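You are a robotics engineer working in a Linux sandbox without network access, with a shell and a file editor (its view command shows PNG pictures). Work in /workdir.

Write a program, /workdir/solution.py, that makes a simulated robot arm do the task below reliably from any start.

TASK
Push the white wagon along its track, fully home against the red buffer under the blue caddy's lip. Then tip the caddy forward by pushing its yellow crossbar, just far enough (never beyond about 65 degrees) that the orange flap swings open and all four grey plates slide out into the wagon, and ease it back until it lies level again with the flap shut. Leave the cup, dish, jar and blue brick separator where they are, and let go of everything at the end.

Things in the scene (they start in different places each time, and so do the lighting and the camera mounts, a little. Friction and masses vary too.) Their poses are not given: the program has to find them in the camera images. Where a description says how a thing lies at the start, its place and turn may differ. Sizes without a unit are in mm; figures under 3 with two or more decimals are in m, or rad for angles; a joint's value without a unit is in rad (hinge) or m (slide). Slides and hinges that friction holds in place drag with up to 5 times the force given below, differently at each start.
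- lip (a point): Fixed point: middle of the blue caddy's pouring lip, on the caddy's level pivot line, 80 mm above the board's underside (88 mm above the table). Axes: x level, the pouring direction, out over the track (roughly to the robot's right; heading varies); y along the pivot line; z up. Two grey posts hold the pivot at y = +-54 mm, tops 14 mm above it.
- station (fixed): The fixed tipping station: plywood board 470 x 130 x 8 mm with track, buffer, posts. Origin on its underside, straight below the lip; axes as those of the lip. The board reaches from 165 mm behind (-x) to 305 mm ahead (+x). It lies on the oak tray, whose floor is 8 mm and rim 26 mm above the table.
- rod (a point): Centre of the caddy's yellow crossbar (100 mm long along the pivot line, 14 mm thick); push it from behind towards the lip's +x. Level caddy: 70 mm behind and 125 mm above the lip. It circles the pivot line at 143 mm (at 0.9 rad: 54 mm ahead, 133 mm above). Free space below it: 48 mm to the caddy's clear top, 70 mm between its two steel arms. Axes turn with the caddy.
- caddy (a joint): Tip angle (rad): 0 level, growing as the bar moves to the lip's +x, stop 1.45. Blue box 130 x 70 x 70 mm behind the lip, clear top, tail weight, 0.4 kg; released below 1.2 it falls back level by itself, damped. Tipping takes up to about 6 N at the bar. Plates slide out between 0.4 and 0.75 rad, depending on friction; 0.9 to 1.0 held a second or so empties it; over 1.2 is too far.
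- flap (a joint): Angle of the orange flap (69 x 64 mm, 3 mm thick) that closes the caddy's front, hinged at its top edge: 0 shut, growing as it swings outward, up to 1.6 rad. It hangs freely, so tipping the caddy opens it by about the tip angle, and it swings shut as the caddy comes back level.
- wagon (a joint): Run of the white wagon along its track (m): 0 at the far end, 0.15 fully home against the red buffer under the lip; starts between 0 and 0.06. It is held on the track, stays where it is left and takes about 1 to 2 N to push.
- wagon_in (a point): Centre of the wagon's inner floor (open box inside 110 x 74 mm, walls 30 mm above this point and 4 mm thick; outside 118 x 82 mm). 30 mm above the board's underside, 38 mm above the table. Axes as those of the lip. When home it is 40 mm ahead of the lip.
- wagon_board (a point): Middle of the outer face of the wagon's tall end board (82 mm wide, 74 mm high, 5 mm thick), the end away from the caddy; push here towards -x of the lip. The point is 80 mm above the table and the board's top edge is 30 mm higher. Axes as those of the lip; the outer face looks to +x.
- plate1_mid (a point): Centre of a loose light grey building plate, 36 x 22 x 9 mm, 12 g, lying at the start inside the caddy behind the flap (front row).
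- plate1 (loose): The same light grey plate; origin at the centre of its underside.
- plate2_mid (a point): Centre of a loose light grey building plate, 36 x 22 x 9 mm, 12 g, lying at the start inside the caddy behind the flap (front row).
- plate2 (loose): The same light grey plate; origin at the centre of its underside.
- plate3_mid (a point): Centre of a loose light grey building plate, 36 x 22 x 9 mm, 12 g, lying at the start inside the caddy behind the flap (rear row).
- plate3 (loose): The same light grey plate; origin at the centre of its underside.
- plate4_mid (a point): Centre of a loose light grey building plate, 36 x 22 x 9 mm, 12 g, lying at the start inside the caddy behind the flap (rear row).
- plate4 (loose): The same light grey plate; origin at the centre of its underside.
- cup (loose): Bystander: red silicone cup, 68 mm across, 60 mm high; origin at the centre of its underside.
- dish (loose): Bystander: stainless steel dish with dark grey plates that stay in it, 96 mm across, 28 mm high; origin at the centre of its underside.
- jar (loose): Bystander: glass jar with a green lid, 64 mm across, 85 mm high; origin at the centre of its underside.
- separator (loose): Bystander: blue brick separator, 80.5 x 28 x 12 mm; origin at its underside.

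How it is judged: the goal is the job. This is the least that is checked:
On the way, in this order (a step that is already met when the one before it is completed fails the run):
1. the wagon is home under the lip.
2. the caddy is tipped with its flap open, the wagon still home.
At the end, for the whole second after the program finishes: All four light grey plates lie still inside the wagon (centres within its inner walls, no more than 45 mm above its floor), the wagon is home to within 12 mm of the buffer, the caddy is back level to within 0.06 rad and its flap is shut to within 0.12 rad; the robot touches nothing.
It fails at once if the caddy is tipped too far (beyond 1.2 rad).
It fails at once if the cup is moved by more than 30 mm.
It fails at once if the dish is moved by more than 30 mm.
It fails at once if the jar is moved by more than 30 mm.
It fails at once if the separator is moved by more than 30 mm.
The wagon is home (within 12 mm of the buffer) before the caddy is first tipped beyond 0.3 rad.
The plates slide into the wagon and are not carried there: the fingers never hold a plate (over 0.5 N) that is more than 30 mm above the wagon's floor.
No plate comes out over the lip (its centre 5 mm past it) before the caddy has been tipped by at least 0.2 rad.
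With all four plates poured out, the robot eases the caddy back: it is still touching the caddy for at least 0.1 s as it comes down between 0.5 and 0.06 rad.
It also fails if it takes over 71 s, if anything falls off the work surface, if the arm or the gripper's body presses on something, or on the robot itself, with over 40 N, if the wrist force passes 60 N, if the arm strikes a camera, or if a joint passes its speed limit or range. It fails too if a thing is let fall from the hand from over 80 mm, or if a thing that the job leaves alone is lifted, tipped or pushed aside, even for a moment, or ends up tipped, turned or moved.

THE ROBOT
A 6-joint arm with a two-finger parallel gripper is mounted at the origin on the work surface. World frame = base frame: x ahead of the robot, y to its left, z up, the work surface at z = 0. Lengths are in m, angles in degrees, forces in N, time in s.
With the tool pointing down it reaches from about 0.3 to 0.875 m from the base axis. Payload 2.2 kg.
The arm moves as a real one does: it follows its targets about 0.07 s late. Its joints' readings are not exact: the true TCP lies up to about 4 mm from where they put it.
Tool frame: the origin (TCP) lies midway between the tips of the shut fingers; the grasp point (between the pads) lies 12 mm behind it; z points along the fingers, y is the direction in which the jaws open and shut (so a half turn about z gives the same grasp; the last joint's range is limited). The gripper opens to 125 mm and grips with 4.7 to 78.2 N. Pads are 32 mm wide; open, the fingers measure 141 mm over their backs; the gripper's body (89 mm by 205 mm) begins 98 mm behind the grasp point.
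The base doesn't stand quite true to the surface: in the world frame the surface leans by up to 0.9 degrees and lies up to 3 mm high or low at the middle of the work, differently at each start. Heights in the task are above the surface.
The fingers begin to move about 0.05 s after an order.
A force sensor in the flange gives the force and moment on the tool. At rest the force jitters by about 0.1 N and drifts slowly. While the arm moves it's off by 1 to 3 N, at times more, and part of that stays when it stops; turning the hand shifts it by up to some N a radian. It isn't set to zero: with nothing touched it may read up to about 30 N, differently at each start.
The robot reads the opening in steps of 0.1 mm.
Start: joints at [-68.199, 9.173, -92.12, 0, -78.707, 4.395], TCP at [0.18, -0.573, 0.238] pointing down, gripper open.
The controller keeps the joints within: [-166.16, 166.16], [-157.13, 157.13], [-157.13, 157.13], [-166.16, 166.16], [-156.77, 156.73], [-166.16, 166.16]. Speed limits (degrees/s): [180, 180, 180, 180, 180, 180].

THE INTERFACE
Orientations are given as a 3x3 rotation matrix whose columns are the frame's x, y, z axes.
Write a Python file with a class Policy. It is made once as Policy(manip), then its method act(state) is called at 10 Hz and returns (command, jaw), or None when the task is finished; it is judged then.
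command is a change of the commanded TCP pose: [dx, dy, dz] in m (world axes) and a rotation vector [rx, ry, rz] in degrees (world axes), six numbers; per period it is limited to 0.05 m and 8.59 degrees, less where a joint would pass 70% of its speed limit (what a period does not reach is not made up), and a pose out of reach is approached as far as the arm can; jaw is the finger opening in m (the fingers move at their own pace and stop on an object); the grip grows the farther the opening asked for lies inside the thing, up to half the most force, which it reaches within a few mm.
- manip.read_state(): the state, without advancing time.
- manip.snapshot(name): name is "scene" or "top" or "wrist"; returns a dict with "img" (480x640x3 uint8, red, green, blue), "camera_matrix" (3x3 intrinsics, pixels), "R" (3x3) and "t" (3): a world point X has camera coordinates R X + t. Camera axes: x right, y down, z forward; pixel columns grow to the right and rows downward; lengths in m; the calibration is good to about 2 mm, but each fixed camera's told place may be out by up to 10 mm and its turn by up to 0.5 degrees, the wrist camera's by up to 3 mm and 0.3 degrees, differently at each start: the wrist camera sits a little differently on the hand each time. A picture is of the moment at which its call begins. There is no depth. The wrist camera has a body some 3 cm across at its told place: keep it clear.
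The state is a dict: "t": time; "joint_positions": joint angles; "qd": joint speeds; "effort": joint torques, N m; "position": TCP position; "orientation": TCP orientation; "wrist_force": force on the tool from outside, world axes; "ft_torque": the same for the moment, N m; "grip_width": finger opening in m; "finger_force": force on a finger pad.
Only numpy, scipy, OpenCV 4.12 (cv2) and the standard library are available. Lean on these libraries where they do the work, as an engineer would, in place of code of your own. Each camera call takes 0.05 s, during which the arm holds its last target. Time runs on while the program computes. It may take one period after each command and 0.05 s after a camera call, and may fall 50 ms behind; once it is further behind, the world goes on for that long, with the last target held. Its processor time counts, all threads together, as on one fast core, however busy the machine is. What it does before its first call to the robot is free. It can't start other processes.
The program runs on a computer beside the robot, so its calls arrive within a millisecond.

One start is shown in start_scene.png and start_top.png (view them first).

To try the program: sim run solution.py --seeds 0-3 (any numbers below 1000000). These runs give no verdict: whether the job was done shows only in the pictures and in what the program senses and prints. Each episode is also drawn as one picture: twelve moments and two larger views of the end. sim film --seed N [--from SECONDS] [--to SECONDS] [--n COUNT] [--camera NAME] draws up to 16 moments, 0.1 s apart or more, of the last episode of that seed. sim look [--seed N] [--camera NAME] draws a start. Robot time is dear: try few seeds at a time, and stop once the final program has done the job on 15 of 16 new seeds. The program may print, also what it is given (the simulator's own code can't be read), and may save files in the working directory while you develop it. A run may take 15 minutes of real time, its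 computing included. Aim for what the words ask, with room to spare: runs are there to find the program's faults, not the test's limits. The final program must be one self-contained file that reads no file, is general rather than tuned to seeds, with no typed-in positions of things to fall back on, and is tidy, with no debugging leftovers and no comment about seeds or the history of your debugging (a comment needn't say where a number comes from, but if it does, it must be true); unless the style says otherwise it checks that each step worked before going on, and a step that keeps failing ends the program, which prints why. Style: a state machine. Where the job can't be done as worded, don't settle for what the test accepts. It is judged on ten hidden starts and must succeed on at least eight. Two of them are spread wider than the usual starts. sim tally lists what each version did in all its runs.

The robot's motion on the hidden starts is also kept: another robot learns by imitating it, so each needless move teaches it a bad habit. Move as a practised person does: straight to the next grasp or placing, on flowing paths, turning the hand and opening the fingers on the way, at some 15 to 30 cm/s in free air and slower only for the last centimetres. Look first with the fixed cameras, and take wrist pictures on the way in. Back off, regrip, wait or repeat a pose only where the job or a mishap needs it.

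View /workdir/start_scene.png

View /workdir/start_top.png

```bash
cd /workdir; ls -la; sim --help; sim run --help; sim look --help; sim film --help; python3 -V; nproc
```

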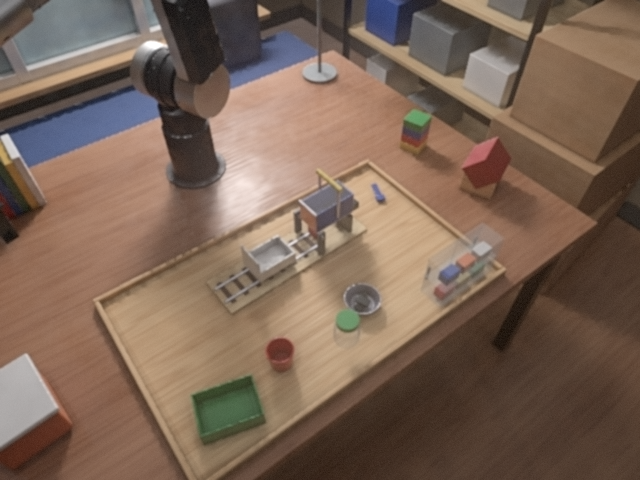

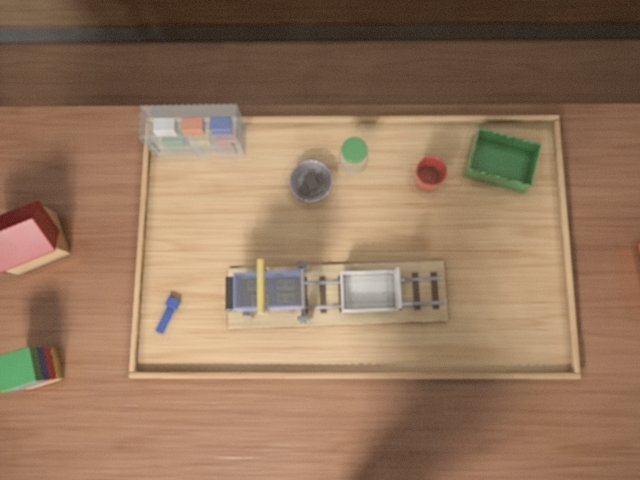

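```text
total 776
drwxr-xr-x  3 agent agent   4096 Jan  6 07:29 .
drwxr-xr-x 23 root  root    4096 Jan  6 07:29 ..
drwxr-xr-x  2 agent agent   4096 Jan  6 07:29 pics
-rw-r--r--  1 agent agent 406896 Jan  1  1970 start_scene.png
-rw-r--r--  1 agent agent 369787 Jan  1  1970 start_top.png
usage: sim [-h] {run,look,film,tally} ...

positional arguments:
  {run,look,film,tally}

options:
  -h, --help            show this help message and exit
usage: sim run [-h] [--seeds SEEDS] [--film] program

positional arguments:
  program

options:
  -h, --help     show this help message and exit
  --seeds SEEDS
  --film
usage: sim look [-h] [--seed SEED] [--camera CAMERA]

options:
  -h, --help       show this help message and exit
  --seed SEED
  --camera CAMERA
usage: sim film [-h] [--seed SEED] [--from START] [--to STOP] [--n N]
                [--camera CAMERA]

options:
  -h, --help       show this help message and exit
  --seed SEED
  --from START
  --to STOP
  --n N
  --camera CAMERA
Python 3.13.15
4
```

```bash
cd /workdir; mkdir -p dev data; cat > dev/grab.py <<'E'
import numpy as np, pickle, time, os
class Policy:
    def __init__(s, m):
        s.m=m
    def act(s, st):
        d={n:s.m.snapshot(n) for n in ("scene","top","wrist")}
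        d['st']=st
        k=len([f for f in os.listdir('/workdir/data') if f.startswith('g')])
        pickle.dump(d,open('/workdir/data/g_%d.pkl'%time.time_ns(),'wb'))
        np.set_printoptions(precision=4,suppress=True)
        print(st)
        for n in ("scene","top","wrist"):
            c=d[n]; print(n,c['camera_matrix'].ravel(),'\n',c['R'],-c['R'].T@c['t'])
        return None
E
sim run dev/grab.py --seeds 0-1; ls data pics; sim tally
```

```text
seed 0: ran (1.45 s)
  peaks (forces smoothed over 0.04 s; joint_speed as a share of its limit): {'wrist_N': 0.16, 'joint_speed': 0.0}
  printed:
    {'t': 0.0, 'joint_positions': array([-68.1937,   9.1739, -92.1246,   0.145 , -78.7324,   4.3935]), 'qd': array([ 0.117 , -0.0472, -0.1194, -0.0237, -0.0769,  0.0157]), 'effort': array([ -0.1787, -43.6952,  34.0992,  -1.8794,   0.0692,   0.0005]), 'position': array([ 0.1804, -0.5719,  0.2383]), 'orientation': array([[ 0.2988, -0.9543,  0.0021],
           [-0.9543, -0.2988,  0.0014],
           [-0.0007, -0.0024, -1.    ]]), 'wrist_force': array([ 2.5797,  4.5715, -7.6326]), 'ft_torque': array([ 0.1543, -0.0137,  0.0445]), 'finger_force': 0.0, 'grip_width': 0.12508}
    scene [494.5968   0.     315.6307   0.     494.5968 246.3746   0.       0.
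       1.    ] 
     [[ 0.5865  0.8099  0.0101]
     [ 0.6115 -0.4346 -0.6612]
     [-0.5312  0.3939 -0.7501]] [ 1.2707 -0.4394  1.094 ]
    top [582.3198   0.     323.7271   0.     582.3198 234.89     0.       0.
       1.    ] 
     [[-0.0101 -0.9999 -0.0069]
     [-0.9814  0.0113 -0.1917]
     [ 0.1918  0.0049 -0.9814]] [0.399  0.0341 1.2709]
    wrist [330.5622   0.     316.1215   0.     330.5622 240.6147   0.       0.
       1.    ] 
     [[-0.9545 -0.2983 -0.002 ]
     [-0.2901  0.9267  0.2391]
     [-0.0695  0.2288 -0.971 ]] [ 0.2146 -0.6425  0.4443]
seed 1: ran (1.45 s)
  peaks (forces smoothed over 0.04 s; joint_speed as a share of its limit): {'wrist_N': 0.15, 'joint_speed': 0.0}
  printed:
    {'t': 0.0, 'joint_positions': array([-68.2031,   9.1743, -92.1253,   0.1358, -78.7316,   4.3946]), 'qd': array([-0.0038,  0.0095, -0.0942, -0.0114,  0.1337,  0.1364]), 'effort': array([  0.4436, -43.8822,  34.058 ,  -1.773 ,   0.0613,   0.0035]), 'position': array([ 0.1802, -0.572 ,  0.2383]), 'orientation': array([[ 0.2986, -0.9544,  0.002 ],
           [-0.9544, -0.2986,  0.0014],
           [-0.0007, -0.0023, -1.    ]]), 'wrist_force': array([ 0.5739, -4.6338, -1.9756]), 'ft_torque': array([0.0148, 0.0014, 0.0096]), 'finger_force': 0.0, 'grip_width': 0.12508}
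    scene [494.5968   0.     315.6307   0.     494.5968 246.3746   0.       0.
       1.    ] 
     [[ 0.6033  0.7975  0.0007]
     [ 0.5823 -0.4399 -0.6837]
     [-0.545   0.4128 -0.7298]] [ 1.2879 -0.4497  1.0453]
    top [582.3198   0.     323.7271   0.     582.3198 234.89     0.       0.
       1.    ] 
     [[-0.0416 -0.9991 -0.0105]
     [-0.9812  0.0428 -0.1879]
     [ 0.1882  0.0025 -0.9821]] [0.3922 0.0578 1.2888]
    wrist [330.5622   0.     316.1215   0.     330.5622 240.6147   0.       0.
       1.    ] 
     [[-0.9545 -0.2982 -0.0018]
     [-0.29    0.9267  0.2391]
     [-0.0696  0.2287 -0.971 ]] [ 0.2145 -0.6426  0.4443]
2 run
data:
g_1799220718601658977.pkl
g_1799220718631907008.pkl

pics:
version 1, dev/grab.py: 2 runs, on seeds 0-1; peak wrist force 0 N, highest fall 0 mm, largest shift of a thing to be left alone 0 mm
The program as it stands hasn't run.
```

```bash
cd /workdir; for s in 2 3 4 5 6 7; do sim look --seed $s; done; ls pics; python3 - <<'E'
import pickle,glob,cv2,numpy as np
for i,f in enumerate(sorted(glob.glob('data/g*'))):
    d=pickle.load(open(f,'rb'))
    a=cv2.resize(d['top']['img'][200:380,180:500],None,fx=4,fy=4,interpolation=cv2.INTER_CUBIC)
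    b=cv2.resize(d['scene']['img'][140:340,120:440],None,fx=4,fy=4,interpolation=cv2.INTER_CUBIC)
    cv2.imwrite(f'pics/z{i}.png',np.vstack([a,b])[...,::-1])
    cv2.imwrite(f'pics/w{i}.png',d['wrist']['img'][...,::-1])
E
```

View /workdir/pics/z0.png

View /workdir/pics/w0.png

```text
picture: /workdir/pics/look_1.png
picture: /workdir/pics/look_2.png
picture: /workdir/pics/look_3.png
picture: /workdir/pics/look_4.png
picture: /workdir/pics/look_5.png
picture: /workdir/pics/look_6.png
look_1.png
look_2.png
look_3.png
look_4.png
look_5.png
look_6.png
```

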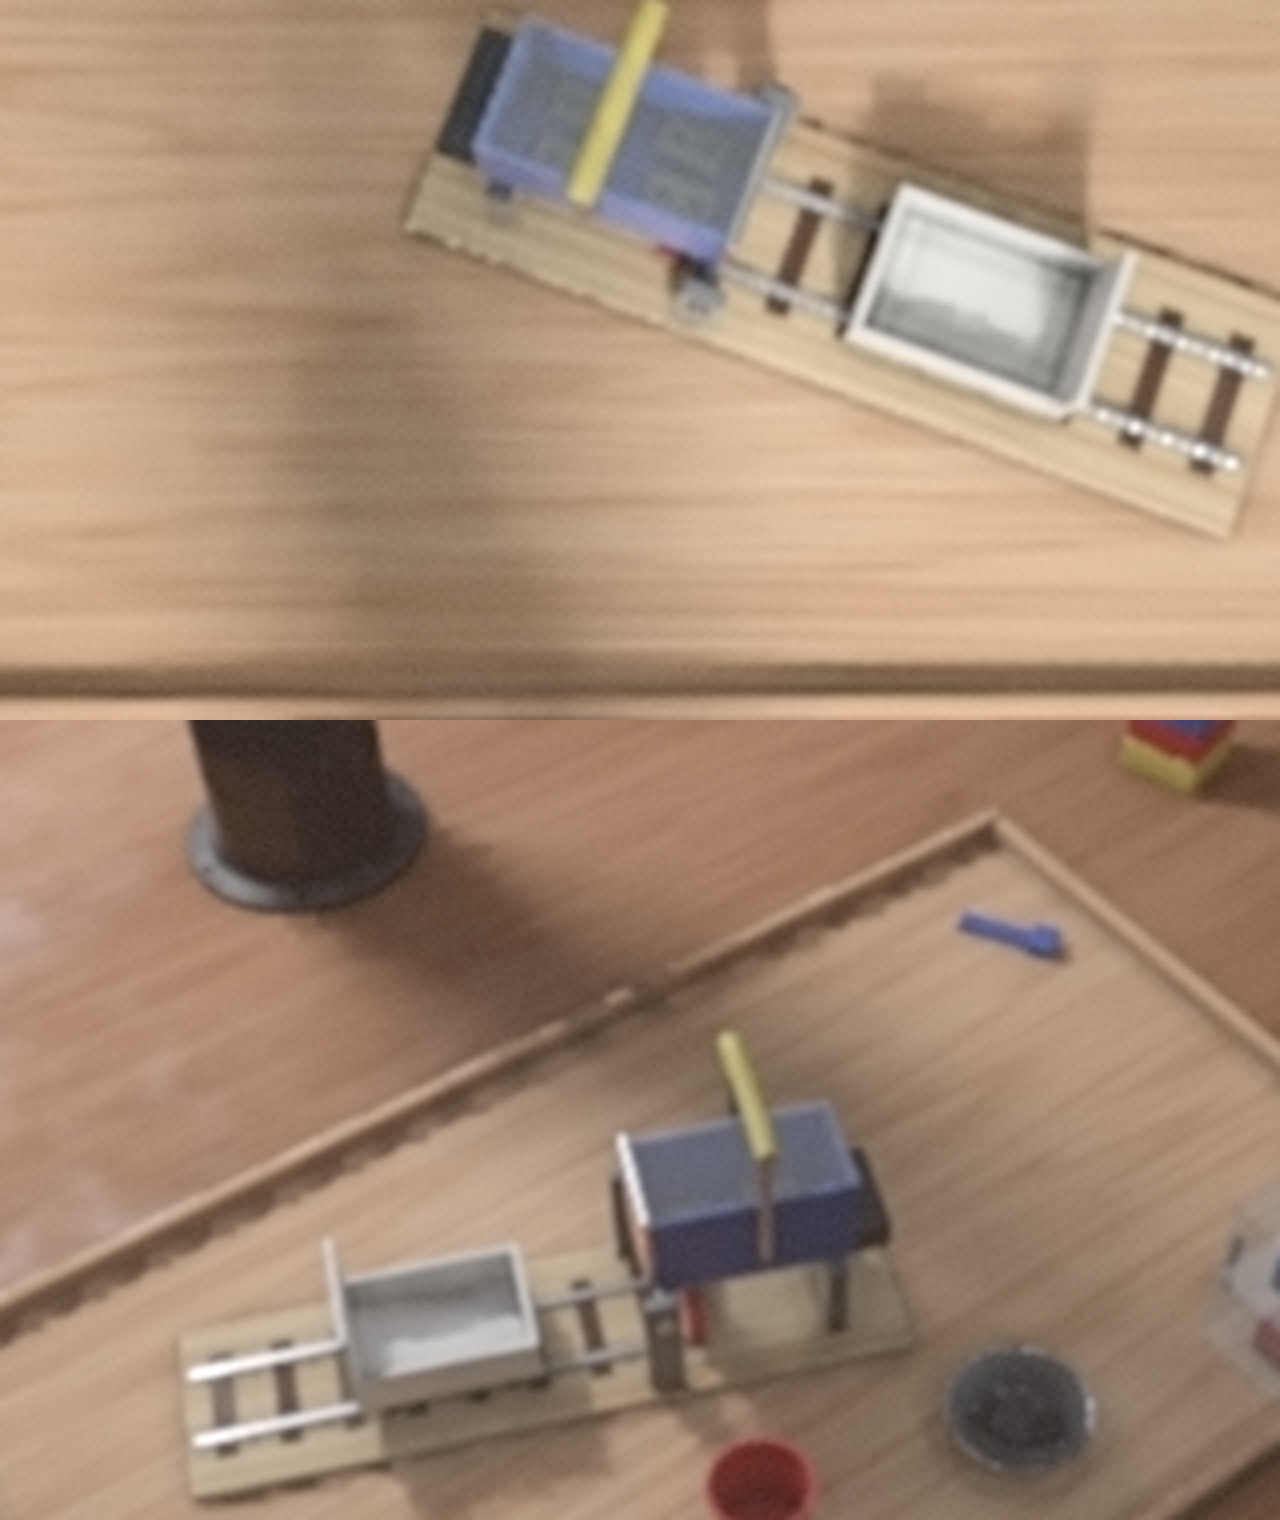

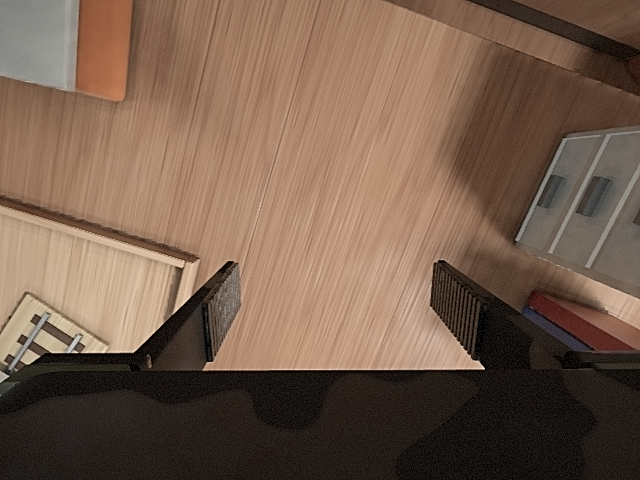

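```bash
cd /workdir; python3 - <<'E'
import cv2,numpy as np
ims=[cv2.imread(f'pics/look_{i}.png') for i in range(1,7)]
print(ims[0].shape)
cv2.imwrite('pics/m.png',np.vstack([np.hstack(ims[i:i+2]) for i in (0,2,4)]))
E
```

View /workdir/pics/m.png

```text
(480, 640, 3)
```

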